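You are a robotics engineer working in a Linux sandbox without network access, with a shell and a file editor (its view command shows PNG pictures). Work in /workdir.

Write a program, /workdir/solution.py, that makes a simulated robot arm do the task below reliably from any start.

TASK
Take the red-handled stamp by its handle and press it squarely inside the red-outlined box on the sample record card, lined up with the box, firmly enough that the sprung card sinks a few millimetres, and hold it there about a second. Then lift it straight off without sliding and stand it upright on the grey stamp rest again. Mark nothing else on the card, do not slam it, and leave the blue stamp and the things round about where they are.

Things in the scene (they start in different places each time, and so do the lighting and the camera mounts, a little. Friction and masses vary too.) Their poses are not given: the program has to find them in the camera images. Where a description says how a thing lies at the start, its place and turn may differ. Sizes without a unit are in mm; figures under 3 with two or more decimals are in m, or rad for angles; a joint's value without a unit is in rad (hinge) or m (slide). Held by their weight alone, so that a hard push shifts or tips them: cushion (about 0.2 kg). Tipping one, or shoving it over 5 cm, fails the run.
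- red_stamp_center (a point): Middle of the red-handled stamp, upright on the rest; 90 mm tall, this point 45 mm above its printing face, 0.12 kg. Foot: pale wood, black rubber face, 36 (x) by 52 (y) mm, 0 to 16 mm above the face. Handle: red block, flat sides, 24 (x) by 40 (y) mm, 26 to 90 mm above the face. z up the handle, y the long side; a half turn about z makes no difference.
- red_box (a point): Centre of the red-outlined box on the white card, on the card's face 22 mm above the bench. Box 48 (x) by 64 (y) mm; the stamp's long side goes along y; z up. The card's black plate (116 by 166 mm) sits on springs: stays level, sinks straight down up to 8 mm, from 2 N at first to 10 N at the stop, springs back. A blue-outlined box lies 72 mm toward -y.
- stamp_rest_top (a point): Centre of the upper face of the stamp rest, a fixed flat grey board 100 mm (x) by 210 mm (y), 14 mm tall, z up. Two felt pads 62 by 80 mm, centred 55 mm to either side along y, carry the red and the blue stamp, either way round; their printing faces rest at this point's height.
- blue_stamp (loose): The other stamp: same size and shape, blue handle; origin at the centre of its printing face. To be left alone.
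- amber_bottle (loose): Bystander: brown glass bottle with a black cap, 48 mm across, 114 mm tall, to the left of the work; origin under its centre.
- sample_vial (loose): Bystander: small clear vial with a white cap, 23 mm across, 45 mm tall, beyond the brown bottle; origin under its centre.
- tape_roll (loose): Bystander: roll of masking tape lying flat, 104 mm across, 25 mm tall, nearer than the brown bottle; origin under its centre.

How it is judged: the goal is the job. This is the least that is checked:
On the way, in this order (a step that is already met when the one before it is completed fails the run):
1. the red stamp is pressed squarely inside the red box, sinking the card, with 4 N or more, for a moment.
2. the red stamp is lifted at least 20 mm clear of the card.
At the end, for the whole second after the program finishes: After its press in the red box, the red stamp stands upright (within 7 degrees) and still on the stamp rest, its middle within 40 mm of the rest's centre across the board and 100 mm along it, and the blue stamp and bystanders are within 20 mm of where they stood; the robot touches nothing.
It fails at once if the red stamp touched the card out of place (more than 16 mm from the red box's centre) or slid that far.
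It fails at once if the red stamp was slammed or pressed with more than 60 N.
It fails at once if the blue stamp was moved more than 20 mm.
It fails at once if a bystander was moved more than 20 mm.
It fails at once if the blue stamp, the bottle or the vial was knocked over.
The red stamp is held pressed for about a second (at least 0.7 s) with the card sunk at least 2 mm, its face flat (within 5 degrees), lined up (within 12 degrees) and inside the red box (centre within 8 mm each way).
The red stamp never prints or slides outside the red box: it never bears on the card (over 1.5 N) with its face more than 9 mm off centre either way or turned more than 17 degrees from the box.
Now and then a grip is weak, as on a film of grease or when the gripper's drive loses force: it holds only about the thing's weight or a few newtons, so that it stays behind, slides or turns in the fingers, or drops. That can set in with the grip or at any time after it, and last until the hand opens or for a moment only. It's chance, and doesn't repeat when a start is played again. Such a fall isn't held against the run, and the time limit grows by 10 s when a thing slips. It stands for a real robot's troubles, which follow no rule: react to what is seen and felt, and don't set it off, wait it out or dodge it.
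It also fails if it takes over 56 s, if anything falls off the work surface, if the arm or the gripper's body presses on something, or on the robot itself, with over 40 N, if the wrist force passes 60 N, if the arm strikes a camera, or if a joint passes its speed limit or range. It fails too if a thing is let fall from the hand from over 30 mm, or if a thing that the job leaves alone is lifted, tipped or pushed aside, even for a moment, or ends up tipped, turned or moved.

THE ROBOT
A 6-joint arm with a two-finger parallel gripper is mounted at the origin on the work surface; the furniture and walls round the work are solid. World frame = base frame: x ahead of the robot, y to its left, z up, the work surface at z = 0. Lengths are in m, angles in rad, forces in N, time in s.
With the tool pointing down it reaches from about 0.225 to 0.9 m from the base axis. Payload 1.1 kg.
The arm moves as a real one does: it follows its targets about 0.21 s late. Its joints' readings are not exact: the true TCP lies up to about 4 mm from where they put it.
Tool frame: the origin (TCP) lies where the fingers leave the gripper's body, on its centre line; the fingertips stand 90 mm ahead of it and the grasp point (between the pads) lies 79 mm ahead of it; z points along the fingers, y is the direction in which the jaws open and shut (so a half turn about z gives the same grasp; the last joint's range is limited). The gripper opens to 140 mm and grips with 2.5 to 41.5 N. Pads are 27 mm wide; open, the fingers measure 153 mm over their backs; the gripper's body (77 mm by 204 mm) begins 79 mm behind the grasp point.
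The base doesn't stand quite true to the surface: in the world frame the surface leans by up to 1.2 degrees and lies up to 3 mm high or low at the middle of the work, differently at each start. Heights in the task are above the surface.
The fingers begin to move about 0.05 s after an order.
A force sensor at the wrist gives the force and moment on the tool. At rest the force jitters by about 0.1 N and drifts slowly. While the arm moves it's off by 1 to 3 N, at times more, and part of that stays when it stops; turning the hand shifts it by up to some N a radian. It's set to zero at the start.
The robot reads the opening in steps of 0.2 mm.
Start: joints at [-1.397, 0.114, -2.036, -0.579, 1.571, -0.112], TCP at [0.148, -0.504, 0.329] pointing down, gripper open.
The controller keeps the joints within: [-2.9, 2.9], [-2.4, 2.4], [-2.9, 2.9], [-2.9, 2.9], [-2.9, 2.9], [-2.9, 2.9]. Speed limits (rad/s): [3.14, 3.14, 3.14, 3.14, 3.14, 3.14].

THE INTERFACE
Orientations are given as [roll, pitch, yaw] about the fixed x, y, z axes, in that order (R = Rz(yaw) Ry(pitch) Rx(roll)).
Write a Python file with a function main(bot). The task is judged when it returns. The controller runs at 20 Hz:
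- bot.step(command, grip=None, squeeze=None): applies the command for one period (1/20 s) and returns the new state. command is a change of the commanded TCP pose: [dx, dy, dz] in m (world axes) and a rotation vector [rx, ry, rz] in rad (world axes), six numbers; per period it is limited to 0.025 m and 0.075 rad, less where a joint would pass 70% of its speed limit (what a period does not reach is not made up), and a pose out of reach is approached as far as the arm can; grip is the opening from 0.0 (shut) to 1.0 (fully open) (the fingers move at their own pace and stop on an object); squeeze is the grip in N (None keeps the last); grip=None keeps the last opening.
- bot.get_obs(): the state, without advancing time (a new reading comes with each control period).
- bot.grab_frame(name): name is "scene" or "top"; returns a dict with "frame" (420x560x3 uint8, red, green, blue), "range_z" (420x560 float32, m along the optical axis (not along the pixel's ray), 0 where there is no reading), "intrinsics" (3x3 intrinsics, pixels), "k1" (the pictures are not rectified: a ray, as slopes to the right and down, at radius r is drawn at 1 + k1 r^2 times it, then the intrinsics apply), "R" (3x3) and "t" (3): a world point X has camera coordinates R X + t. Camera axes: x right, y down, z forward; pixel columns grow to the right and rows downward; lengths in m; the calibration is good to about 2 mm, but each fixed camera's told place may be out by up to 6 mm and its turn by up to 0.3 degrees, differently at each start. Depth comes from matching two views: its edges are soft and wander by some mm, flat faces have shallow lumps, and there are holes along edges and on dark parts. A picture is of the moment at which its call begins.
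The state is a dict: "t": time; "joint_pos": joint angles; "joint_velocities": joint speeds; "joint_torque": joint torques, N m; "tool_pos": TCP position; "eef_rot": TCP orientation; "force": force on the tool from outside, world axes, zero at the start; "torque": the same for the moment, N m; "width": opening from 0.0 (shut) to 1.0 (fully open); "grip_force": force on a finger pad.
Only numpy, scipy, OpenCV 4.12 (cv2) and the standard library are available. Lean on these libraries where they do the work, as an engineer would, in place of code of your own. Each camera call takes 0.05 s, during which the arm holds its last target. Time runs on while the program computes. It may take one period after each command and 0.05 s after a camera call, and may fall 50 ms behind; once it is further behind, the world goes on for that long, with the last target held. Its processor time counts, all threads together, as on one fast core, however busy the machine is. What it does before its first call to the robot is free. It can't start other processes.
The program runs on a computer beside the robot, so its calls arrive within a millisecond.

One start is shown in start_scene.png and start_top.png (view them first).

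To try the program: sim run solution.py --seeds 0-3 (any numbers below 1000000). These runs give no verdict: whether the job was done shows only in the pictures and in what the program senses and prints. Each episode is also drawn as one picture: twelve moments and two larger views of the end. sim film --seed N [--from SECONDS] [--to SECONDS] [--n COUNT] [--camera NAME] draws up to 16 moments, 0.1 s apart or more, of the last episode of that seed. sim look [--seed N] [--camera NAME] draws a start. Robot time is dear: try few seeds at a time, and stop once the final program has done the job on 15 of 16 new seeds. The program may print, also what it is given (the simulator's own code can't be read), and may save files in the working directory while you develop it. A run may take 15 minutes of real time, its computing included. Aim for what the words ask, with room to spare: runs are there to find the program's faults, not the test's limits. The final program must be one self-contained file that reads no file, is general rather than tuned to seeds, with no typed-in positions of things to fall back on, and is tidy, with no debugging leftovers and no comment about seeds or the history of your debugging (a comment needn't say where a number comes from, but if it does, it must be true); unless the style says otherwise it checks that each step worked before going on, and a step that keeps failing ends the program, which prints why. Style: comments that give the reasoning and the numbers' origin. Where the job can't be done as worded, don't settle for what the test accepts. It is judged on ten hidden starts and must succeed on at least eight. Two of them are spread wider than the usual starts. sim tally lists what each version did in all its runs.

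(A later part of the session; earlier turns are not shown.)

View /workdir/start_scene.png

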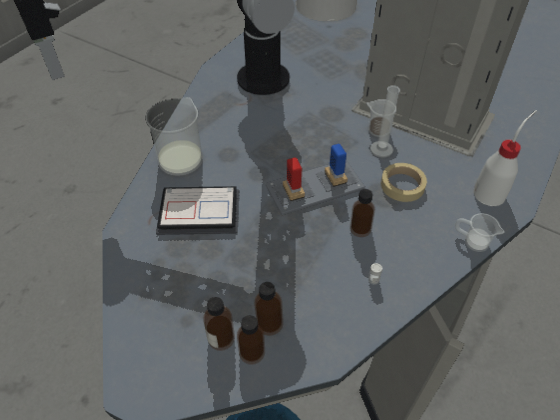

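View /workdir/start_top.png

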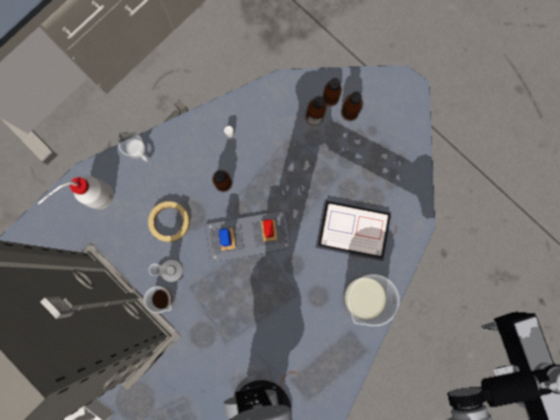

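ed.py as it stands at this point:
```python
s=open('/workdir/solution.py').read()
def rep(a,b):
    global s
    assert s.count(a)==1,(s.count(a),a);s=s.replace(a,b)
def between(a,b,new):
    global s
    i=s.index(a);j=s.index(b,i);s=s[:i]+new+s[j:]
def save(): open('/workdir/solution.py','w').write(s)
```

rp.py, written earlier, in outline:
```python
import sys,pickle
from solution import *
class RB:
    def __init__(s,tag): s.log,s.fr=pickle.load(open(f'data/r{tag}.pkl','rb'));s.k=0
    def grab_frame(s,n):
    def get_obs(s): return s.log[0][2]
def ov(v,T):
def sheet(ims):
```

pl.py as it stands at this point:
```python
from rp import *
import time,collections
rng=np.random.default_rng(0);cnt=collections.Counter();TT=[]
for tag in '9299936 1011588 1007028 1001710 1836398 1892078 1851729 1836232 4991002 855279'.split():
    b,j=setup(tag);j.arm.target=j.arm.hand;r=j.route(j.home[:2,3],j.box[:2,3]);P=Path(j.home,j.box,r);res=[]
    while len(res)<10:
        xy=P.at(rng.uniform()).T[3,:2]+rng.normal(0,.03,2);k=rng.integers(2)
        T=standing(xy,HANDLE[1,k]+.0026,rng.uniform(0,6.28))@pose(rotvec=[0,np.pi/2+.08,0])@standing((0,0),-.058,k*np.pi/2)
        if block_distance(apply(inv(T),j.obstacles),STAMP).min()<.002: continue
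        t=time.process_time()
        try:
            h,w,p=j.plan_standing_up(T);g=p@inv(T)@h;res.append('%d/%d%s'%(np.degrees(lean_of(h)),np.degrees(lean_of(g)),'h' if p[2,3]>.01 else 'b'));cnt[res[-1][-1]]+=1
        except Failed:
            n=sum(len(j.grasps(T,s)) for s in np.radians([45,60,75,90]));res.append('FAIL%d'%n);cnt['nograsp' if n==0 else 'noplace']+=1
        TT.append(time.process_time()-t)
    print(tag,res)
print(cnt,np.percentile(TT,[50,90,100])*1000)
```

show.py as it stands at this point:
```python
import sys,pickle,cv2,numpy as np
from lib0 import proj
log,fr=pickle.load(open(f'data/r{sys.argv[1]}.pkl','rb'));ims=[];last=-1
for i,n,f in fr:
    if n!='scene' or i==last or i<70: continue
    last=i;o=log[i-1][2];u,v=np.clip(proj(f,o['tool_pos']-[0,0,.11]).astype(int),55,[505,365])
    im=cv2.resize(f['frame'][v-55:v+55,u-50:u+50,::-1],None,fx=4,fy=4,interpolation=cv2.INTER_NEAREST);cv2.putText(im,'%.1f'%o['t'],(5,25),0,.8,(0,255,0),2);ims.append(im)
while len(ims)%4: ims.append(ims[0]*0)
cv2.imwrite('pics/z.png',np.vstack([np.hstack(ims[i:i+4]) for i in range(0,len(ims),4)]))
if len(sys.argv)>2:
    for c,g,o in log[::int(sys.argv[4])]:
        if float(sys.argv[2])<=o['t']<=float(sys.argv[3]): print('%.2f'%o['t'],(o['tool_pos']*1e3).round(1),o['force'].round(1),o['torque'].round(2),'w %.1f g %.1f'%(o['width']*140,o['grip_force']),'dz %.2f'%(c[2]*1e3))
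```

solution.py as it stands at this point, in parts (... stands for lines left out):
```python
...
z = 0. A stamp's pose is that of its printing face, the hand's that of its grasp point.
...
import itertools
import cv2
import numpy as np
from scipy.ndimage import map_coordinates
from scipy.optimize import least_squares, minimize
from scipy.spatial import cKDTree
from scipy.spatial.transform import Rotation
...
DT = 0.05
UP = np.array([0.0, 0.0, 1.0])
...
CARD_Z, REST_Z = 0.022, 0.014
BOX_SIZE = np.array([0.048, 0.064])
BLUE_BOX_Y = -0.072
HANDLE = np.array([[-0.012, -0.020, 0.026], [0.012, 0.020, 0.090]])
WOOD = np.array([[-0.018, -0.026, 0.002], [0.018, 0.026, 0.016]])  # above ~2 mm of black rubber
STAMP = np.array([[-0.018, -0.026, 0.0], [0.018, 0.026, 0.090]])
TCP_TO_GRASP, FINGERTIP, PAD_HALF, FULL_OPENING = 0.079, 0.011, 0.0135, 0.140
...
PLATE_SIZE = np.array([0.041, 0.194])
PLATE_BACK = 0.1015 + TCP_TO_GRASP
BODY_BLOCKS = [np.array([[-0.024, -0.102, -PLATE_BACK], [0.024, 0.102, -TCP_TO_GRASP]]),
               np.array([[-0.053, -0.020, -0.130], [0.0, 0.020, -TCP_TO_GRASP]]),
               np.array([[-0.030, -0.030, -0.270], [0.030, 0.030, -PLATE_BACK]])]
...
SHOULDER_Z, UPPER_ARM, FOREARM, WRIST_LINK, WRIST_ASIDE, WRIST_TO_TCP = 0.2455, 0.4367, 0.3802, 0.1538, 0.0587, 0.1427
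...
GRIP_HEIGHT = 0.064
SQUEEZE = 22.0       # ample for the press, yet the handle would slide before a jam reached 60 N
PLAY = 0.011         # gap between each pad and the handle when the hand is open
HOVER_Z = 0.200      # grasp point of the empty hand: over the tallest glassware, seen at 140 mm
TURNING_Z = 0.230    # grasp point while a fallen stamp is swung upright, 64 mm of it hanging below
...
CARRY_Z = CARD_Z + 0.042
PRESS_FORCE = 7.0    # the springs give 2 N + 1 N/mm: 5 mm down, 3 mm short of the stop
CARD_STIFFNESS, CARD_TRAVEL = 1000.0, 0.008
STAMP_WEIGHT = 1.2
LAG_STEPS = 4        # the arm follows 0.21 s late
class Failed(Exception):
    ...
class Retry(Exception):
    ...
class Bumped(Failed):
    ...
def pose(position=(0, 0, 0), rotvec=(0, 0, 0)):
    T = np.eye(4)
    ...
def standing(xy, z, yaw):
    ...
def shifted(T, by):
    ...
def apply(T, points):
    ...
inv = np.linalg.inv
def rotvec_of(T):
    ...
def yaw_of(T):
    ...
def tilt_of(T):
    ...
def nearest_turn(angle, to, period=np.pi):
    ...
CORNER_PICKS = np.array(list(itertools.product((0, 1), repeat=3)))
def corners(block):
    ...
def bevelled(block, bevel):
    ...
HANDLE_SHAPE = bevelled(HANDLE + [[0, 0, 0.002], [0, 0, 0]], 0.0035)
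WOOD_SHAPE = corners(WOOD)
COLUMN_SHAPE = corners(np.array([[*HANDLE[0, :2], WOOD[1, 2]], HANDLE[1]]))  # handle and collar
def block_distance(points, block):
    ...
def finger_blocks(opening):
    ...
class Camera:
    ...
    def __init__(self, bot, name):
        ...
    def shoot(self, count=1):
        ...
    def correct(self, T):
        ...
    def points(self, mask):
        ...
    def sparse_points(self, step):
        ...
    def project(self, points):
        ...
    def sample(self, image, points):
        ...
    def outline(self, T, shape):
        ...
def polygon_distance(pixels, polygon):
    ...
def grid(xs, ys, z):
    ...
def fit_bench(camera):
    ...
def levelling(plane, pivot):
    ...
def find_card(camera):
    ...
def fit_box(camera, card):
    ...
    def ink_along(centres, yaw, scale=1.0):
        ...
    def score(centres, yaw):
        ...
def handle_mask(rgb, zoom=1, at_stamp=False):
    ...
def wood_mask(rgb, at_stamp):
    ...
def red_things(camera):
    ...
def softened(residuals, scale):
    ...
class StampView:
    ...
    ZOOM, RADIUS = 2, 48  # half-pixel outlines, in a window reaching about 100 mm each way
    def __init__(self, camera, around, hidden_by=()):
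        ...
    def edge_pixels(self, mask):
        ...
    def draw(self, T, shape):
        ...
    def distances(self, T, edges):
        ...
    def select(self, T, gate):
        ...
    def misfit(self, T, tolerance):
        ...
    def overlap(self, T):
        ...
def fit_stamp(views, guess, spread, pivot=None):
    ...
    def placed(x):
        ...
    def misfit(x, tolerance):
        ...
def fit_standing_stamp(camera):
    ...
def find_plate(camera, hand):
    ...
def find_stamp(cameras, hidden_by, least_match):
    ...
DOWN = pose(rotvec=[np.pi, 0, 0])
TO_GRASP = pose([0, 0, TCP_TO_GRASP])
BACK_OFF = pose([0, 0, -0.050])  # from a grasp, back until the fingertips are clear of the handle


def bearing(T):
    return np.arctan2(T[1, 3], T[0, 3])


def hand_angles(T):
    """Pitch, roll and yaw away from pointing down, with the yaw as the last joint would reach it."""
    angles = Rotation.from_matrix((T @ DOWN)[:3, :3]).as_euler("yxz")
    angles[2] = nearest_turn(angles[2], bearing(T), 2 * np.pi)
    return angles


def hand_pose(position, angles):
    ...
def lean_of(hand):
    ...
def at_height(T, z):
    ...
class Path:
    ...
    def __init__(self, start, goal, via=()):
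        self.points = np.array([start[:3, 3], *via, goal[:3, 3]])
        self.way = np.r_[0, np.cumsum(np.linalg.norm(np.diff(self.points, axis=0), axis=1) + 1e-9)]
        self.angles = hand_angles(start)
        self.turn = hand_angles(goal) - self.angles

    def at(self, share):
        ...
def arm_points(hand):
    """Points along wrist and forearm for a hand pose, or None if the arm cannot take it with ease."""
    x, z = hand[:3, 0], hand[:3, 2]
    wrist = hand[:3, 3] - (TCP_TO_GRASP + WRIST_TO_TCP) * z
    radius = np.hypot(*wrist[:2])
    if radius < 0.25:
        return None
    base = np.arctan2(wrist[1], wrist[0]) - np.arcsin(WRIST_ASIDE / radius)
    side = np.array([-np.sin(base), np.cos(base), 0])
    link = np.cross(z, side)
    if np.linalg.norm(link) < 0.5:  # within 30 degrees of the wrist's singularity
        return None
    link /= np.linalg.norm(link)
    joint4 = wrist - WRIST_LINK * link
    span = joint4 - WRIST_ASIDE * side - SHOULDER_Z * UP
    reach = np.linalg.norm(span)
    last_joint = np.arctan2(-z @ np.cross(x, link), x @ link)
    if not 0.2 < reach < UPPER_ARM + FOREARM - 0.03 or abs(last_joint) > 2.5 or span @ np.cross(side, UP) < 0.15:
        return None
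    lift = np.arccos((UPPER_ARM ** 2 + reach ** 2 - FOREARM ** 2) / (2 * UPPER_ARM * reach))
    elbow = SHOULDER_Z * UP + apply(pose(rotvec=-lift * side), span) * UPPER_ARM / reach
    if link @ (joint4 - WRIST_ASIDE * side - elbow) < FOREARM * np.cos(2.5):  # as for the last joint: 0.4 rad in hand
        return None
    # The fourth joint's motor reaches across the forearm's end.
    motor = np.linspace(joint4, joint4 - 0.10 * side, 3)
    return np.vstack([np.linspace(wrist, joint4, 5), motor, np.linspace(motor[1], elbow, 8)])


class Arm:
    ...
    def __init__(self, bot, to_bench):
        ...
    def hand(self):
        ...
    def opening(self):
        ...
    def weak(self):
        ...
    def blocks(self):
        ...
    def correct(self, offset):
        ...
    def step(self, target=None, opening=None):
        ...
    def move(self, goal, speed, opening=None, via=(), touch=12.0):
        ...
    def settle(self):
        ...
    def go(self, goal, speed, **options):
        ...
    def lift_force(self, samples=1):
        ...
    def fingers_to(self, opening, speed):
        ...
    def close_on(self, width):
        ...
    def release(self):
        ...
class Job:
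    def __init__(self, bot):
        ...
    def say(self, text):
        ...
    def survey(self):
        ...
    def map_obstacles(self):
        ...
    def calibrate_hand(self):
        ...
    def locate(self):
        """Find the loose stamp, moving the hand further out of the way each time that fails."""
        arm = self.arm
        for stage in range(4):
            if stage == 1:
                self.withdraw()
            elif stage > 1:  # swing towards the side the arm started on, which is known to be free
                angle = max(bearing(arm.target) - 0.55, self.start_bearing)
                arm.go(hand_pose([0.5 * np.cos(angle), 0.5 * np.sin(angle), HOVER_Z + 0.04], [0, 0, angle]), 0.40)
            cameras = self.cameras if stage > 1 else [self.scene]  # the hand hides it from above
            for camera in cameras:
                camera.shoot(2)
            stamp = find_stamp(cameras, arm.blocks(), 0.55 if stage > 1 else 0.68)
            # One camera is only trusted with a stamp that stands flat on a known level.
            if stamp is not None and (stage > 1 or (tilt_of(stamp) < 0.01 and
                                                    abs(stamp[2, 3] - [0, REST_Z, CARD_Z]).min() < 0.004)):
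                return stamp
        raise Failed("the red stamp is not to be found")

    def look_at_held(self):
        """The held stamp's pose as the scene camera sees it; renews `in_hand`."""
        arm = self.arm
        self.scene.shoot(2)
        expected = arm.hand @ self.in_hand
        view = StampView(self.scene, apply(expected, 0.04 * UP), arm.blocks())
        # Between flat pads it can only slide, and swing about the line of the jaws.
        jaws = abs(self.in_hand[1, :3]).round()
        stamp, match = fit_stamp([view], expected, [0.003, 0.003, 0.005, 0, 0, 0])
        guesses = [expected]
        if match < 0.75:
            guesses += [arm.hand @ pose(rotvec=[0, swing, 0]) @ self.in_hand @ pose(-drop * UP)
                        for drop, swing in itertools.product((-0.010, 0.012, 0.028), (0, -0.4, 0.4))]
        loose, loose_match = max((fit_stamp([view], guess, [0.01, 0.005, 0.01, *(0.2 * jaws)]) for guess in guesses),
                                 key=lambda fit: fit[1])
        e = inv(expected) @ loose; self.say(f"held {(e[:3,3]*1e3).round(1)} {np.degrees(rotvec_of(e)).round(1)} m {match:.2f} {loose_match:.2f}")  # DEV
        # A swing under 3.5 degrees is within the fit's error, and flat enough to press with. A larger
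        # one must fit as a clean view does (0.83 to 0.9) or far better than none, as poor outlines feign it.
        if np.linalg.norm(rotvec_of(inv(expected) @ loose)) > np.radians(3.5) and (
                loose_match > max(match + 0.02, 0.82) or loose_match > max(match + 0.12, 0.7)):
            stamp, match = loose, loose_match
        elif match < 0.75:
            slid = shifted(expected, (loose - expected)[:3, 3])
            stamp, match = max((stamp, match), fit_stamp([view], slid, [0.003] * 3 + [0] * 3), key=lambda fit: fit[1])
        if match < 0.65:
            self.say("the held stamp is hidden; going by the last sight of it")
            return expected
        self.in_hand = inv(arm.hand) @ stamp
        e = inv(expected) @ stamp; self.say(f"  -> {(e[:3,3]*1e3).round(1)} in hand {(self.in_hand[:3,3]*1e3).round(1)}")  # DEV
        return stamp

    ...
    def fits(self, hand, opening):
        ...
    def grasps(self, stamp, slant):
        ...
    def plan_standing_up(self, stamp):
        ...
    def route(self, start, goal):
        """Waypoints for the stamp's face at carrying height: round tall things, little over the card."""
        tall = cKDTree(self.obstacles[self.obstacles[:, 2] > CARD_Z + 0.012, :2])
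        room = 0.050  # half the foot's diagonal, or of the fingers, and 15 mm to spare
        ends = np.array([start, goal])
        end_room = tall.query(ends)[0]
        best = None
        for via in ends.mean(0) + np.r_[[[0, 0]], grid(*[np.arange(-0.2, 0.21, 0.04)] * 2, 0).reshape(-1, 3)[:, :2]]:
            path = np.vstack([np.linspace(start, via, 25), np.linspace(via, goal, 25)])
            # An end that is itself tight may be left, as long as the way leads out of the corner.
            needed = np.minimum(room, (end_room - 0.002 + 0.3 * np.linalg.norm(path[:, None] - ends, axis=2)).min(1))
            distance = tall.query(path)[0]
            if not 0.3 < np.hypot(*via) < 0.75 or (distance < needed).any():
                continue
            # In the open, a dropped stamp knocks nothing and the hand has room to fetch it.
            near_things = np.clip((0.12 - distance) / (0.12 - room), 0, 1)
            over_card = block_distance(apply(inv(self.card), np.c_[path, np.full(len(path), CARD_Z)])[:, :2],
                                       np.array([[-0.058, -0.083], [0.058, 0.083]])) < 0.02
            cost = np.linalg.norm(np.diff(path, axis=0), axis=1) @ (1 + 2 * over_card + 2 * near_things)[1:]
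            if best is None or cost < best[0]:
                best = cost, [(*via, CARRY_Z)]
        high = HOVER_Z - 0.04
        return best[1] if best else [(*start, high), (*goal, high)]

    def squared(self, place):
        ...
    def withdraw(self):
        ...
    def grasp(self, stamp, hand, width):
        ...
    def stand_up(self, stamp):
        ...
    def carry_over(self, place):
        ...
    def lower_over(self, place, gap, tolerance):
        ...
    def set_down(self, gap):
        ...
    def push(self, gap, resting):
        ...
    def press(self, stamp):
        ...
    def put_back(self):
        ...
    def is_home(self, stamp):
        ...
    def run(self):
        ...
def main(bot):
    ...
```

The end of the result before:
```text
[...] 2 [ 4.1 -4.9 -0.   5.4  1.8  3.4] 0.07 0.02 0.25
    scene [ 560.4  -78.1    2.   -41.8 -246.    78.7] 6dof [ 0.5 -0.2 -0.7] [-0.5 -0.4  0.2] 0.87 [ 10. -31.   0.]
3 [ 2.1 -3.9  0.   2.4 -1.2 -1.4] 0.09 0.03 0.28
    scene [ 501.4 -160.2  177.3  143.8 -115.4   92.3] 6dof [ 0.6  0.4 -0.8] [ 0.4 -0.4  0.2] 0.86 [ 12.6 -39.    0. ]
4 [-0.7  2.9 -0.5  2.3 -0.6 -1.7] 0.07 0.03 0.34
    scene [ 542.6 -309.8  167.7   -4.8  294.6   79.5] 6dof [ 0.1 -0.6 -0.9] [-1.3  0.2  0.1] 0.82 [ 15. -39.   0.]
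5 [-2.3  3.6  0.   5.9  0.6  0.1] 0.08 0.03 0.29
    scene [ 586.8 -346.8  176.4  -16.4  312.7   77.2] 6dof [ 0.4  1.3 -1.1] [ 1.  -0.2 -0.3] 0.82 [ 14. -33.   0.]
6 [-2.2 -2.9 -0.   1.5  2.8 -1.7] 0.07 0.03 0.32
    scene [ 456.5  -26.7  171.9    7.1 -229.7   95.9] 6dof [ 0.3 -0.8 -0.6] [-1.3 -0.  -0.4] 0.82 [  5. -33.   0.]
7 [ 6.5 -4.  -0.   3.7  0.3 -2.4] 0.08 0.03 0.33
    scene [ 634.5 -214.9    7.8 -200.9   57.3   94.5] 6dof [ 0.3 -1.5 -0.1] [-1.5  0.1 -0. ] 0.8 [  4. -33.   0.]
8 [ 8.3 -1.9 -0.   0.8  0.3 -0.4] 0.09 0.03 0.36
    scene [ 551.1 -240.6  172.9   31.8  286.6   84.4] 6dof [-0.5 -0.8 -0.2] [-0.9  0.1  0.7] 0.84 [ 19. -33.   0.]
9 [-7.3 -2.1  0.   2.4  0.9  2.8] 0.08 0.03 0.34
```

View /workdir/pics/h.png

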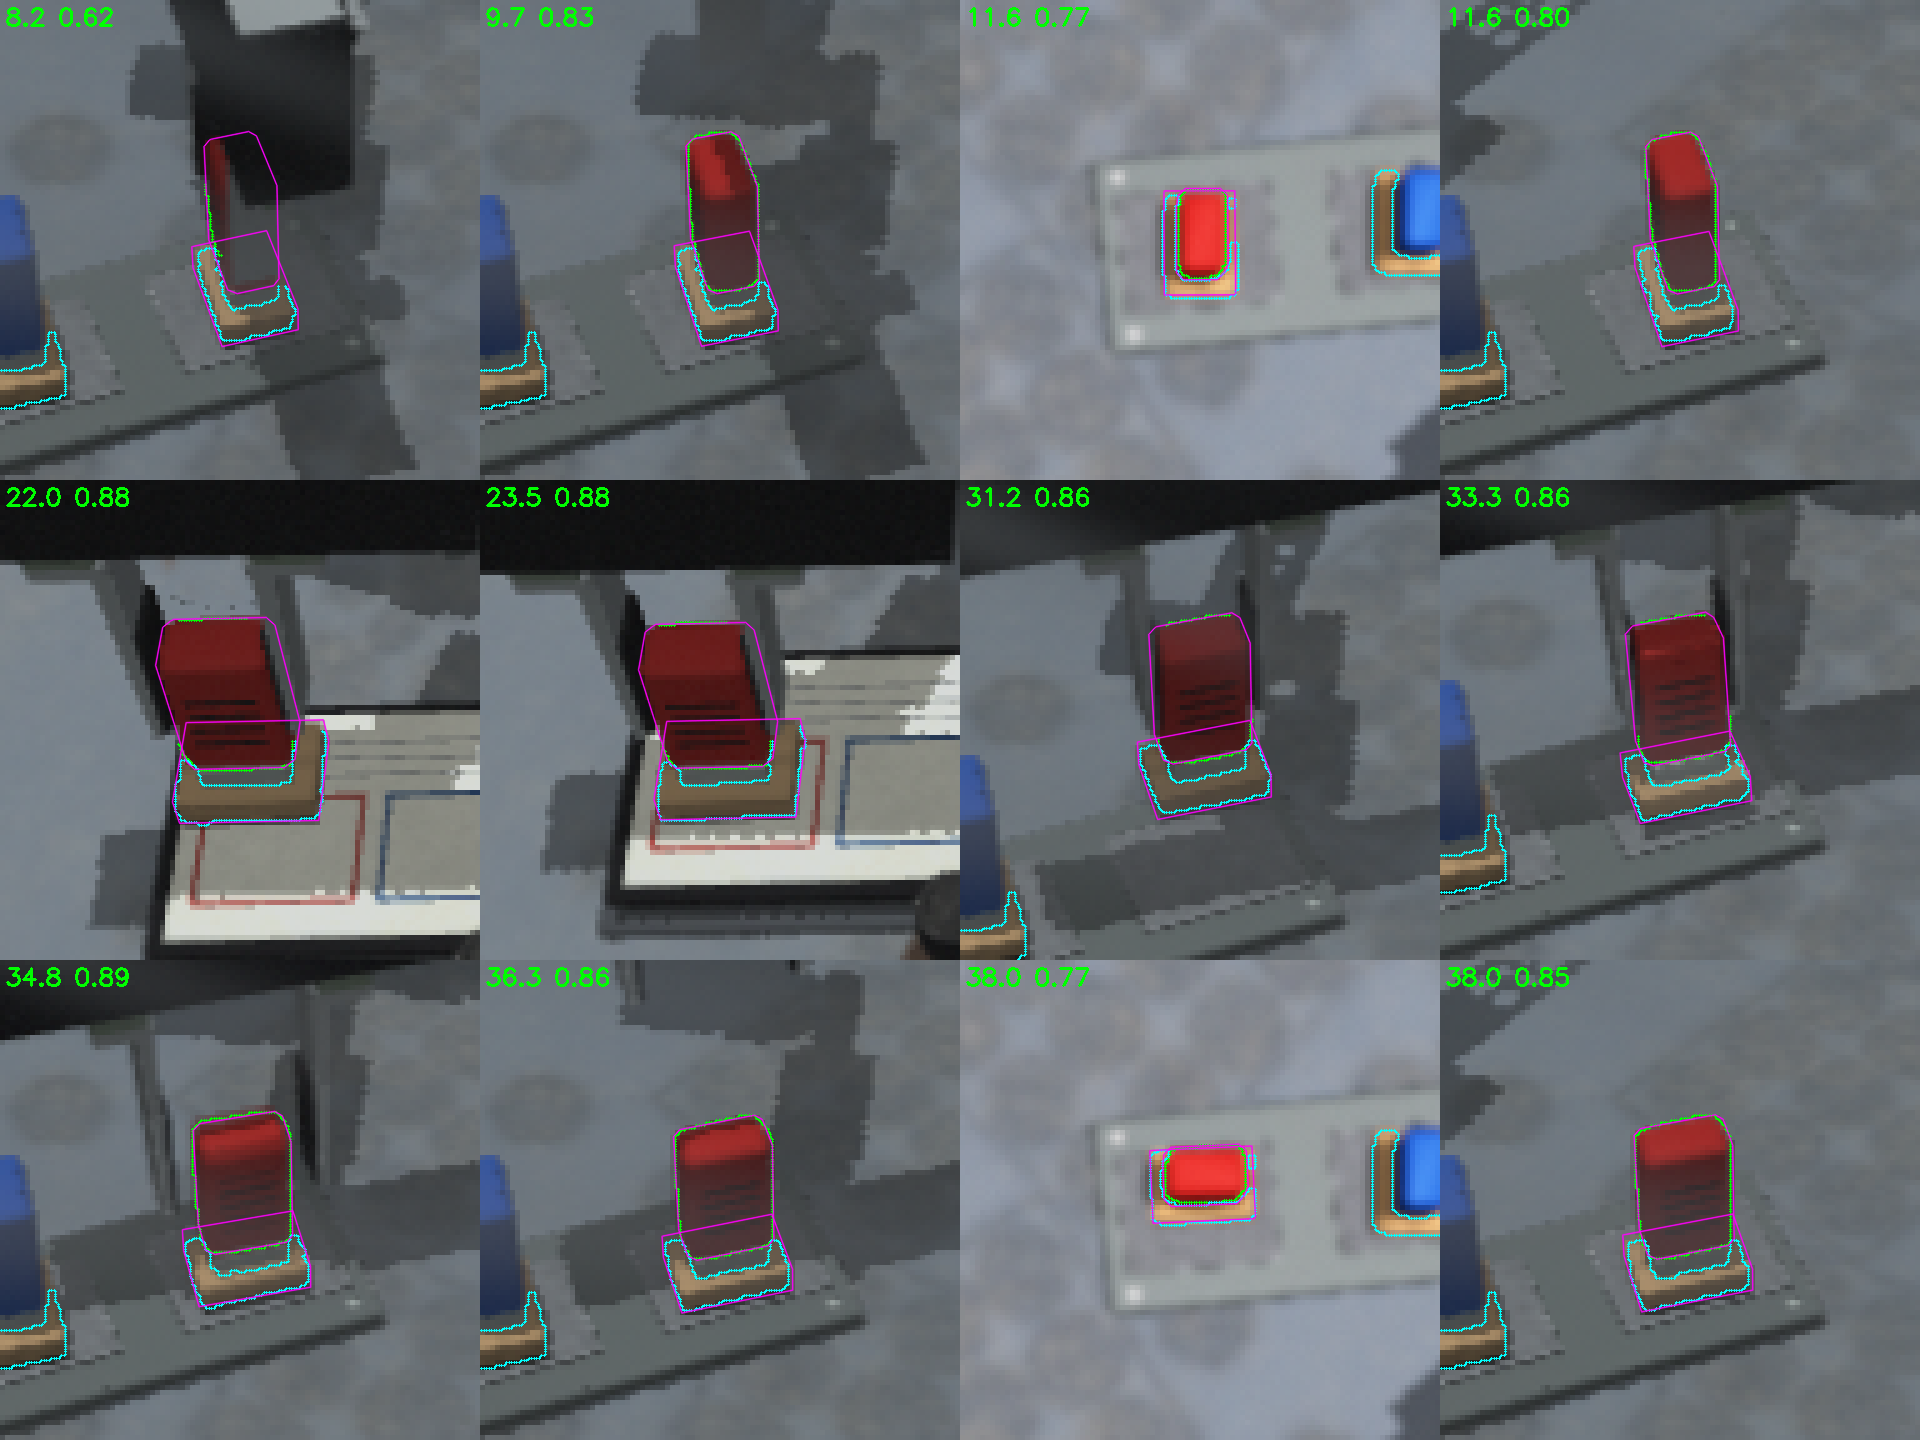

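```bash
cd /workdir; python3 - <<'E'
from ed import *
rep("A swing under 3.5 degrees","A swing under 4 degrees");rep("np.radians(3.5) and (","np.radians(4) and (")
between("        for stage in range(4):","        raise Failed(\"the red stamp is not to be found\")",'''        # While the hand is over the stamp, only the scene camera sees it. Last, try the other alone.
        for stage, cameras in enumerate(([self.scene], [self.scene], self.cameras, [self.top])):
            if stage == 1:
                self.withdraw()
            elif stage > 1:  # swing towards the side the arm started on, which is known to be free
                angle = max(bearing(arm.target) - 0.55, self.start_bearing)
                arm.go(hand_pose([0.5 * np.cos(angle), 0.5 * np.sin(angle), HOVER_Z + 0.04], [0, 0, angle]), 0.40)
            for camera in cameras:
                camera.shoot(2)
            stamp = find_stamp(cameras, arm.blocks(), 0.55 if stage > 1 else 0.68)
            # A view past the hand is only trusted with a stamp that stands flat on a known level.
            if stamp is not None and (stage > 1 or (tilt_of(stamp) < 0.01 and
                                                    abs(stamp[2, 3] - [0, REST_Z, CARD_Z]).min() < 0.004)):
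                return stamp
''')
save()
import pickle,glob,numpy as np,os
for p in sorted(glob.glob('data/r*.pkl'),key=os.path.getmtime):
    log,fr=pickle.load(open(p,'rb'));g=np.array([o['grip_force'] for c,_,o in log]);t=np.array([o['t'] for c,_,o in log]);w=np.array([o['width']*140 for c,_,o in log]);cm=np.array([-1 if x is None else x for c,x,o in log])
    m=(g>.5)&(g<20)&(abs(w-40)<1)
    print(p[6:-4],[(round(float(a),1),round(float(b),1)) for a,b in zip(t[m],g[m])][::3][:7],m.sum())
E
cat > f4.py <<'E'
exec(open('/workdir/dev.py').read())
J=S['Job'];orig=J.press;done=[]
def press(self,stamp):
    if done: return orig(self,stamp)
    done.append(1);a=self.arm;pose=S['pose'];rng=np.random.default_rng(int(self.home[0,3]*1e3))
    via=self.route(stamp[:2,3],self.box[:2,3])[0];k=rng.integers(2);yaw=S['hand_angles'](a.target)[2]*.5+rng.uniform(-.6,.6);sg=rng.choice([-1,1]);print('tip',k,yaw,sg,via)
    a.move(S['at_height'](a.target,.2),.3)
    ang=[.62*sg,0,yaw] if k else [0,.68*sg,yaw]
    a.move(S['hand_pose']([*via[:2],.2],ang),.3);a.go(S['hand_pose']([*via[:2],.085 if k else .1],ang),.25)
    a.held_width=None
    for i in range(12): a.step(opening=.1)
    a.move(a.target@S['BACK_OFF'],.3);a.go(S['hand_pose']([*via[:2],.2],[0,0,yaw]),.3)
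    raise S['Retry']('test tip')
J.press=press
E
F='grep -v -e -> -e route -e plate -e drawn'; sim run f4.py --seeds 0,5,6,8 | $F
```

```text
7061712 [] 0
7124591 [] 0
1011588 [] 0
1001710 [] 0
1007028 [] 0
1003895 [] 0
6344478 [] 0
6506955 [] 0
6399752 [] 0
6987700 [(14.1, 2.5), (14.2, 2.5), (14.4, 2.5), (14.5, 2.5), (14.7, 2.5), (14.8, 2.5), (15.0, 2.5)] 70
9299936 [] 0
1836398 [] 0
1892078 [(8.9, 10.1)] 1
1851729 [] 0
1836232 [] 0
4991002 [] 0
855279 [(7.9, 9.9), (8.0, 5.8), (8.2, 5.8), (8.3, 5.8)] 11
4354856 [] 0
4776640 [] 0
4479156 [(7.8, 7.4)] 3
4336758 [(8.7, 10.1), (8.9, 6.3), (11.9, 2.5), (12.1, 2.5), (12.2, 2.5), (12.4, 2.5), (12.5, 2.5)] 75
3789264 [(7.4, 2.5), (7.6, 2.5), (7.7, 2.5), (7.9, 2.5), (8.0, 2.5), (8.2, 2.5), (8.3, 2.5)] 74
seed 0: ran (56.2 s, 1.4 s of it while the program computed)
  peaks (forces smoothed over 0.04 s; joint_speed as a share of its limit): {'wrist_N': 10.18, 'joint_speed': 0.61}
  printed:
    tag 1834498
    tip 1 -1.2582216504556567 -1 (np.float64(0.49728169544897566), np.float64(-0.3269831307357557), 0.064)
     12.8 s  test tip
     16.1 s  stamp [ -19.8 -194.4   12.3] tilt 94.6
     16.1 s  stand up: lean 20 w 0.024 at [ 0.489 -0.133  0.014] [-20.   0. -41.]
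     26.9 s  held [ 1.2  1.9 -3.3] [2.5 0.  0. ] m 0.89 0.90
     27.8 s  held [-1.   2.6  1.2] [ 1.7 -0.  -0. ] m 0.87 0.89
     27.8 s  err [-0.7  1.8 12.1]
     29.9 s  touch at 14.4 gap 12.1
     30.4 s  stamp [ 2.2 -0.8 -1.5] tilt 0.0
     41.8 s  held [-0.8 -1.   0.4] [-0.   0.1 -0. ] m 0.86 0.87
     43.2 s  held [0.4 0.9 0. ] [-0.  -0.6  0. ] m 0.87 0.85
     43.2 s  err [0.4 0.2 9.1]
     45.8 s  pressed at 7.2 N, 7.4 mm past the card's face
     49.8 s  held [1.1 1.2 0.8] [-0.  -0.6  0. ] m 0.87 0.87
     51.5 s  held [0.2 0.2 0.1] [ 0.  -0.1 -0. ] m 0.89 0.88
     51.5 s  err [ 0.4 -0.4  7.2]
     53.0 s  touch at 9.2 gap 7.2
     53.5 s  stamp [-0.2 -0.2 -1.1] tilt 0.0
     54.9 s  done: the box is stamped and the stamp stands on its rest
seed 5: ran (55.58 s, 0.58 s of it while the program computed)
  peaks (forces smoothed over 0.04 s; joint_speed as a share of its limit): {'wrist_N': 7.96, 'joint_speed': 0.59}
  printed:
    tag 1504375
    tip 0 -1.1418966748653765 1 (np.float64(0.49322726368334047), np.float64(-0.29615222346759434), 0.064)
     13.1 s  test tip
     16.1 s  stamp [-98.   -1.9  21.7] tilt 94.6
     16.1 s  stand up: lean 20 w 0.024 at [ 0.55 -0.35  0.  ] [ -20.    0. -148.]
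     27.3 s  held [-2.6 -7.   2.4] [-10.7   0.    0. ] m 0.76 0.84
     28.6 s  held [ 0.3  0.3 -2.1] [0.4 0.  0. ] m 0.78 0.79
     28.6 s  err [-0.1  0.6  9. ]
     29.8 s  touch at 8.0 gap 9.0
     30.4 s  stamp [-97.5 -76.9 -12.8] tilt 0.0
     41.2 s  held [ 1.7  0.1 -2.1] [-0.   0.7 -0. ] m 0.87 0.86
     42.7 s  held [-1.3  0.4  0.5] [-0.   1.2  0. ] m 0.89 0.88
     42.7 s  err [-0.2  1.2  9.1]
     45.0 s  pressed at 7.2 N, 5.8 mm past the card's face
     49.2 s  held [-0.9 -0.4  0.6] [-0.   0.1 -0. ] m 0.90 0.90
     51.0 s  held [ 0.1 -0.2  0.2] [ 0.  -0.4  0. ] m 0.91 0.91
     51.0 s  err [-0.3  0.3  7.2]
     52.3 s  touch at 8.8 gap 7.2
     52.9 s  stamp [-0.1 -0.5 -0.9] tilt 0.0
     54.3 s  done: the box is stamped and the stamp stands on its rest
seed 6: ran (19.62 s, 1.02 s of it while the program computed)
  peaks (forces smoothed over 0.04 s; joint_speed as a share of its limit): {'wrist_N': 2.44, 'joint_speed': 0.37}
  printed:
    tag 1680832
    tip 0 0.28517028959490803 1 (np.float64(0.3774590142938791), np.float64(-0.11148043028645038), 0.064)
     14.3 s  test tip
     17.9 s  stamp [-213.8   -6.2   11. ] tilt 94.6
    stopped: there is no room for the hand to take the stamp and stand it up
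seed 8: ran (20.58 s, 0.88 s of it while the program computed)
  peaks (forces smoothed over 0.04 s; joint_speed as a share of its limit): {'wrist_N': 2.68, 'joint_speed': 0.37}
  printed:
    tag 1983058
    tip 1 1.274947085274159 -1 (np.float64(0.3634987145172232), np.float64(-0.05857703739377669), 0.064)
     14.2 s  test tip
     18.9 s  stamp [-211.4 -110.9    3.8] tilt 94.6
    stopped: there is no room for the hand to take the stamp and stand it up
4 run
```

```bash
cd /workdir; cat > pl2.py <<'E'
from rp import *
ims=[]
for tag in sys.argv[1:]:
    b,j=setup(tag)
    while b.fr[b.k][1]!='top': b.k+=1
    j.arm.state=b.log[b.fr[b.k][0]-1][2];j.arm.target=j.arm.hand
    for c in j.cameras: c.shoot(2)
    T=find_stamp(j.cameras,j.arm.blocks(),.3);print(T[:3,3]*1e3,T[:3,2]);ims.append(j.top.rgb[100:400,100:480,::-1].astype(np.uint8))
    for s in (45,60,35,75,90):
        print(s,len(j.grasps(T,np.radians(s))))
        for q,side in itertools.product(range(4),(1,-1)):
            h=T@standing((0,0),GRIP_HEIGHT,q*np.pi/2)@pose(rotvec=[0,side*np.radians(s),0])@DOWN
            if lean_of(h)>1.1 or abs(h[2,1])>.6: continue
            h=shifted(h,.006*UP);L=arm_points(h);p=apply(inv(h),j.obstacles)
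            print('   ',np.degrees(hand_angles(h)),None if L is None else np.array([j.obstacle_tree.query(L)[0].min(),L[:,2].min()])*1e3,np.array([block_distance(p,k).min() for k in BODY_BLOCKS+finger_blocks(2*HANDLE[1,1-q%2]+2*PLAY)])*1e3)
cv2.imwrite('pics/z.png',cv2.resize(np.hstack(ims),None,fx=2,fy=2))
E
python3 pl2.py 1680832 1983058
```

View /workdir/pics/z.png

```text
[355.5 -40.7  25. ] [-0.3  0.9 -0.1]
45 0
    [-49.6   0.  -69.5] None [ 22.9  69.5  29.5 137.3  84. ]
    [ 49.6  -0.  110.5] None [ 22.9  99.8  29.5  84.  137.3]
60 0
    [-34.6   0.  -69.5] None [ 54.7  85.2  57.2 139.9  85.9]
    [ 34.6  -0.  110.5] None [ 54.7 117.1  57.2  85.9 139.9]
35 0
    [-59.6   0.  -69.5] None [  8.6  62.5   8.  133.5  81.1]
    [ 59.6  -0.  110.5] None [  8.6  89.5   8.   81.1 133.5]
75 0
    [-19.6   0.  -69.5] None [ 70.6 104.5 102.2 141.   86.3]
    [ 19.6  -0.  110.5] None [ 70.6 126.2 102.2  86.3 141. ]
90 0
    [ -4.6   0.  -69.5] None [ 81.4 121.9 146.7 140.8  86. ]
    [  4.6  -0.  110.5] None [ 81.4 133.7 146.7  86.  140.8]
[368.1 -66.4  17.8] [-0.6 -0.8 -0.1]
45 0
    [  49.6   -0.  -125.7] [ 28.7 162.4] [-24.    3.3 -14.7  57.5  27.2]
    [-49.6   0.   54.3] [ 28.7 162.4] [-24.   -9.1 -14.7  27.2  57.5]
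60 0
    [  34.6   -0.  -125.7] None [-8.5 28.9 12.4 64.  41.6]
    [-34.6   0.   54.3] None [-8.5 -1.1 12.4 41.6 64. ]
35 0
    [  59.6   -0.  -125.7] [  3.1 130.9] [-23.8   1.3 -29.   50.9  20.1]
    [-59.6   0.   54.3] [  3.1 130.9] [-23.8 -12.1 -29.   20.1  50.9]
75 0
    [  19.6   -0.  -125.7] None [30.2 58.2 49.6 78.2 58.7]
    [-19.6   0.   54.3] None [30.2 11.8 49.6 58.7 78.2]
90 0
    [   4.6   -0.  -125.7] None [64.8 90.5 84.7 94.8 77.5]
    [-4.6  0.  54.3] None [64.8 39.3 84.7 77.5 94.8]
```

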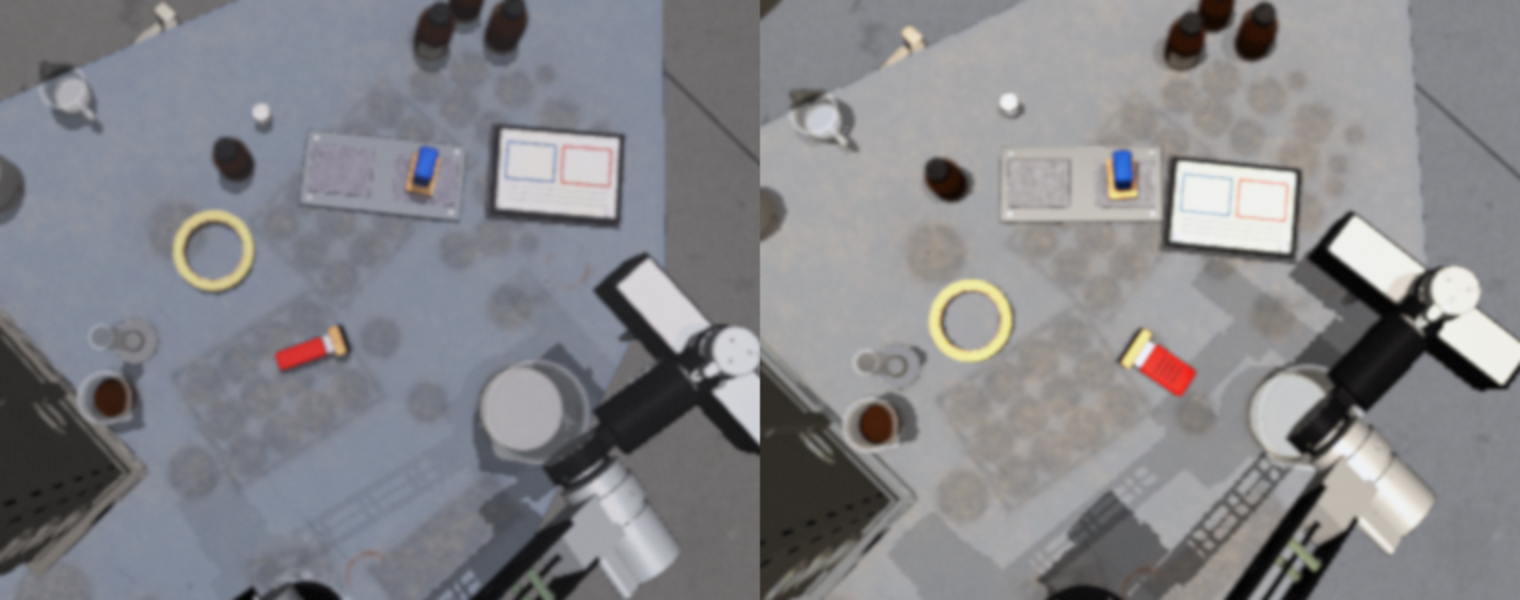

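```bash
cd /workdir; python3 - <<'E'
from ed import *
rep('''    if not 0.2 < reach < UPPER_ARM + FOREARM - 0.03 or abs(last_joint) > 2.5 or span @ np.cross(side, UP) < 0.15:
        return None''','''    # Not folded to the elbow's limit (a reach of 0.11), stretched straight, or against its own column.
    if not 0.15 < reach < UPPER_ARM + FOREARM - 0.03 or span @ np.cross(side, UP) < 0.12:
        return None''')
rep('''    if link @ (joint4 - WRIST_ASIDE * side - elbow) < FOREARM * np.cos(2.5):  # as for the last joint: 0.4 rad in hand
''','''    fourth_joint = np.arccos(np.clip(link @ (joint4 - WRIST_ASIDE * side - elbow) / FOREARM, -1, 1))
    last_joint = np.arctan2(-z @ np.cross(x, link), x @ link)
    if max(fourth_joint, abs(last_joint)) > 2.5:  # 0.4 rad in hand for corrections
''')
rep('''    reach = np.linalg.norm(span)
    last_joint = np.arctan2(-z @ np.cross(x, link), x @ link)
''','''    reach = np.linalg.norm(span)
''')
rep("if not 0.3 < np.hypot(*via) < 0.75 or","if not 0.42 < np.hypot(*via) < 0.75 or")
rep("            distance = tall.query(path)[0]\n","            distance = tall.query(path)[0]\n            # Only in the middle of its reach can the arm lean the hand to fetch a fallen stamp.\n")
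save()
E
python3 pl.py | tail -1; F='grep -v -e -> -e plate -e drawn'; sim run f4.py --seeds 6,8 | $F
```

```text
Counter({'h': 72, 'nograsp': 11, 'b': 10, 'noplace': 7}) [ 65.6 183.4 498.1]
seed 6: ran (45.0 s, 0.75 s of it while the program computed)
  peaks (forces smoothed over 0.04 s; joint_speed as a share of its limit): {'wrist_N': 7.14, 'joint_speed': 0.51}
  printed:
    tag 6180408
    tip 0 0.28517028959490803 1 (np.float64(0.4174590142938791), np.float64(-0.15148043028645036), 0.064)
     14.2 s  test tip
     17.5 s  stamp [-171.7  -47.6   12.5] tilt 94.6
     17.5 s  stand up: lean 50 w 0.024 at [ 0.569 -0.034  0.014] [-50.   0. -74.]
     28.7 s  held [-1.5  4.7 -1.7] [0.6 0.  0. ] m 0.77 0.80
     29.9 s  held [-0.3  0.9  0.4] [ 0.1 -0.  -0. ] m 0.82 0.82
     29.9 s  err [-0.1  1.6 11.7]
     31.8 s  touch at 12.8 gap 11.7
     32.4 s  stamp [ 2.5 -3.1 -0.8] tilt 0.0
     39.4 s  the fingers closed to 43 mm, not flat on the handle
     39.8 s  stamp [-0.5 -2.3 -1.2] tilt 0.0
     41.4 s  the grip is weak before the lift
     41.7 s  stamp [ 0.2 -3.2 -0.4] tilt 0.0
     43.1 s  the grip is weak before the lift
     43.5 s  stamp [-0.1 -3.8 -0.6] tilt 0.0
    stopped: five tries did not get the job done
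seed 8: ran (20.73 s, 0.83 s of it while the program computed)
  peaks (forces smoothed over 0.04 s; joint_speed as a share of its limit): {'wrist_N': 2.68, 'joint_speed': 0.37}
  printed:
    tag 6255992
    tip 1 1.274947085274159 -1 (np.float64(0.4034987145172232), np.float64(-0.1385770373937767), 0.064)
     14.3 s  test tip
     18.9 s  stamp [-189.8 -183.     5.2] tilt 94.6
    stopped: there is no room for the hand to take the stamp and stand it up
2 run
```

```bash
cd /workdir; python3 show.py 6180408 38.6 43.3 2;python3 pl2.py 6255992; python3 - <<'E'
from rp import *
b,j=setup('6180408');ims=[]
while b.k<len(b.fr):
    c=j.top if b.fr[b.k][1]=='top' else j.scene
    j.arm.state=b.log[b.fr[b.k][0]-1][2];c.shoot(2)
    if j.arm.state['t']>32:
        T=find_stamp([c],j.arm.blocks(),.5);v=StampView(c,apply(T,.04*UP),j.arm.blocks());ims.append(ov(v,T));o=v.overlap(T);print(np.degrees(yaw_of(T))%180,np.degrees(hand_angles(j.arm.hand)),o[0]/o[1])
sheet(ims)
E
```

View /workdir/pics/z.png

```text
38.67 [573.8 -39.3 156.2] [-0.7 -0.1  0.1] [ 0.02  0.01 -0.01] w 62.1 g 0.0 dz 0.00
38.77 [573.8 -39.3 156. ] [-0.6 -0.3  0.1] [-0.01  0.   -0.03] w 62.1 g 0.0 dz 0.00
38.88 [573.8 -39.3 155.9] [-0.7 -0.2  0.1] [ 0.01 -0.01 -0.02] w 57.3 g 0.0 dz 0.00
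38.98 [573.7 -39.3 155.7] [-1.4  0.3  0.8] [ 0.17  0.15 -0.02] w 51.4 g 0.5 dz 0.00
39.08 [573.7 -39.1 155.7] [-2.   1.4  2.2] [ 0.37  0.29 -0.06] w 45.0 g 1.0 dz 0.00
39.17 [573.7 -39.3 155.6] [-0.7  0.   0.3] [ 0.02 -0.04 -0.02] w 42.5 g 21.0 dz 0.00
39.27 [573.7 -39.3 155.6] [-0.7  0.1  0.5] [ 0.05 -0.05 -0.02] w 42.5 g 21.0 dz 0.00
39.38 [573.7 -39.3 155.6] [-0.7  0.1  0.6] [ 0.05 -0.06 -0.02] w 42.5 g 21.0 dz 0.00
39.48 [573.7 -39.3 155.6] [-0.6  0.2  0.6] [ 0.04 -0.06 -0.01] w 42.5 g 21.0 dz 0.00
39.58 [573.7 -39.3 155.4] [-0.8 -0.1 -0.1] [ 0.02  0.02 -0.03] w 49.5 g 0.0 dz 0.00
39.67 [573.6 -39.3 155.3] [-1.  -0.4 -0.2] [-0.01  0.03 -0.03] w 59.0 g 0.0 dz 0.00
39.77 [573.7 -39.3 155.3] [-0.9 -0.3  0. ] [-0.01  0.01 -0.03] w 61.7 g 0.0 dz 0.00
39.98 [573.7 -39.3 155.3] [-0.8 -0.4 -0.1] [ 0.02  0.02 -0.04] w 62.1 g 0.0 dz -0.10
40.08 [573.3 -39.3 155.1] [-0.3 -0.1  0.5] [-0.   -0.01 -0.04] w 62.1 g 0.0 dz -0.10
40.17 [572.1 -39.1 154.3] [-1.1 -0.2  1.3] [ 0.01  0.   -0.03] w 62.1 g 0.0 dz 0.00
40.27 [571.1 -38.9 153.9] [-0.8 -0.4  0.3] [ 0.01  0.02 -0.03] w 62.1 g 0.0 dz 0.00
40.38 [570.7 -38.9 154. ] [-1.  -0.2 -0.5] [ 0.01  0.01 -0.02] w 62.1 g 0.0 dz 0.00
40.48 [570.7 -38.8 154.4] [-0.8 -0.2 -0.1] [ 0.03  0.01 -0.01] w 62.1 g 0.0 dz 0.00
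40.58 [570.7 -38.8 154.7] [-0.7 -0.2  0.3] [ 0.01  0.02 -0.02] w 62.1 g 0.0 dz 0.00
40.67 [570.6 -38.8 154.9] [-0.9 -0.2  0.2] [ 0.02 -0.01 -0.02] w 62.1 g 0.0 dz 0.00
40.77 [570.6 -38.8 154.9] [-0.7 -0.2 -0.2] [ 0.    0.01 -0.03] w 60.0 g 0.0 dz 0.00
40.88 [570.6 -38.7 155. ] [-0.6 -0.1  0.1] [ 0.01  0.01 -0.04] w 54.5 g 0.0 dz 0.00
40.98 [570.6 -38.6 155. ] [-0.7 -0.2 -0.1] [-0.   -0.   -0.02] w 48.3 g 0.0 dz 0.00
41.08 [570.7 -38.4 155. ] [-1.   1.   0.7] [ 0.28  0.05 -0.02] w 41.9 g 0.6 dz 0.00
41.17 [570.7 -38.3 155. ] [-0.6  0.  -0.4] [ 0.03 -0.06 -0.03] w 40.5 g 22.0 dz 0.00
41.27 [570.7 -38.3 155. ] [-0.6 -0.1 -0.4] [ 0.06  0.01 -0.03] w 40.1 g 12.4 dz 0.00
41.38 [570.7 -38.3 155. ] [-0.5 -0.  -0.3] [ 0.04 -0.02 -0.02] w 40.1 g 4.8 dz 0.00
41.48 [570.7 -38.3 155. ] [-0.7 -0.1 -0.2] [ 0.01 -0.   -0.03] w 43.2 g 0.0 dz 0.00
41.58 [570.7 -38.3 155. ] [-0.8 -0.2 -0.1] [ 0.02  0.02 -0.02] w 53.0 g 0.0 dz 0.00
41.67 [570.7 -38.3 155. ] [-0.8 -0.1 -0.1] [ 0.    0.02 -0.02] w 60.8 g 0.0 dz 0.00
41.95 [570.7 -38.3 155. ] [-0.7 -0.1 -0. ] [ 0.01  0.01 -0.03] w 62.1 g 0.0 dz 0.08
42.05 [570.7 -38.3 155. ] [-0.8 -0.2 -0.1] [ 0.   -0.   -0.03] w 62.1 g 0.0 dz 0.27
42.15 [570.7 -38.3 155.1] [-0.6 -0.1  0. ] [ 0.01  0.01 -0.03] w 62.1 g 0.0 dz 0.08
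42.25 [570.6 -38.3 155.3] [-0.8  0.1 -0.1] [ 0.03  0.01 -0.03] w 62.1 g 0.0 dz 0.00
42.35 [570.8 -38.4 155.4] [-0.6 -0.3 -0. ] [ 0.01  0.01 -0.03] w 62.1 g 0.0 dz 0.00
42.45 [571.  -38.4 155.7] [-0.9 -0.2  0. ] [-0.01  0.01 -0.02] w 62.1 g 0.0 dz 0.00
42.55 [571.2 -38.7 155.8] [-0.7 -0.  -0.2] [ 0.    0.01 -0.02] w 57.3 g 0.0 dz 0.00
42.65 [571.2 -39.  155.8] [-0.6 -0.2 -0.1] [ 0.01  0.01 -0.01] w 51.4 g 0.0 dz 0.00
42.75 [571.3 -39.2 155.8] [-0.5 -0.   0.1] [ 0.02 -0.03 -0.01] w 45.0 g 0.0 dz 0.00
42.85 [571.3 -39.2 155.9] [-0.6  0.1 -0.3] [ 0.14  0.   -0.02] w 40.1 g 21.9 dz 0.00
42.95 [571.3 -39.2 155.9] [-0.6  0.4 -0.3] [ 0.11 -0.02 -0.01] w 40.1 g 21.9 dz 0.00
43.05 [571.3 -39.3 155.9] [-0.8  0.3  0.1] [ 0.09  0.04 -0.02] w 40.1 g 3.3 dz 0.00
43.15 [571.3 -39.3 155.9] [-0.7  0.2  0.1] [ 0.09  0.06 -0.03] w 40.1 g 2.6 dz 0.00
43.25 [571.3 -39.4 155.9] [-0.5 -0.1  0. ] [-0.01  0.   -0.02] w 47.9 g 0.0 dz 0.00
[ 389.7 -138.4   19.2] [-0.1 -1.  -0.1]
45 0
    [ 49.6   0.  -96.2] [ 76.1 163.9] [-23.8  20.1  37.1   6.7  52.9]
    [-49.6   0.   83.8] None [-23.8  20.8  37.1  52.9   6.7]
60 0
    [ 34.6   0.  -96.2] [ 85.2 202.7] [-23.5  24.1  36.7   8.4  53.6]
    [-34.6   0.   83.8] [ 85.2 202.7] [-23.5  20.1  36.7  53.6   8.4]
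35 0
    [ 59.6   0.  -96.2] [ 76.9 132.4] [-23.1  20.1  41.4   4.   51.8]
    [-59.6   0.   83.8] None [-23.1  26.6  41.4  51.8   4. ]
75 0
    [ 19.6   0.  -96.2] [104.3 229. ] [-24.   32.3  46.7  15.4  54. ]
    [-19.6   0.   83.8] [104.3 229. ] [-24.   20.1  46.7  54.   15.4]
90 0
    [  4.6  -0.  -96.2] [113.1 241.1] [-7.3 49.3 67.1 25.4 53.8]
    [-4.6  0.  83.8] [113.1 241.1] [-7.3 24.5 67.1 53.8 25.4]
25.315808404083793 [ 44.7   0.  -72.6] 0.8994818652849741
16.472760447164944 [-0.2 -0.  25.3] 0.875446251487505
15.98865413857399 [-0.2 -0.  16.5] 0.8881024603977081
15.749909940489772 [-0.2 -0.  16. ] 0.8903052666890305
```

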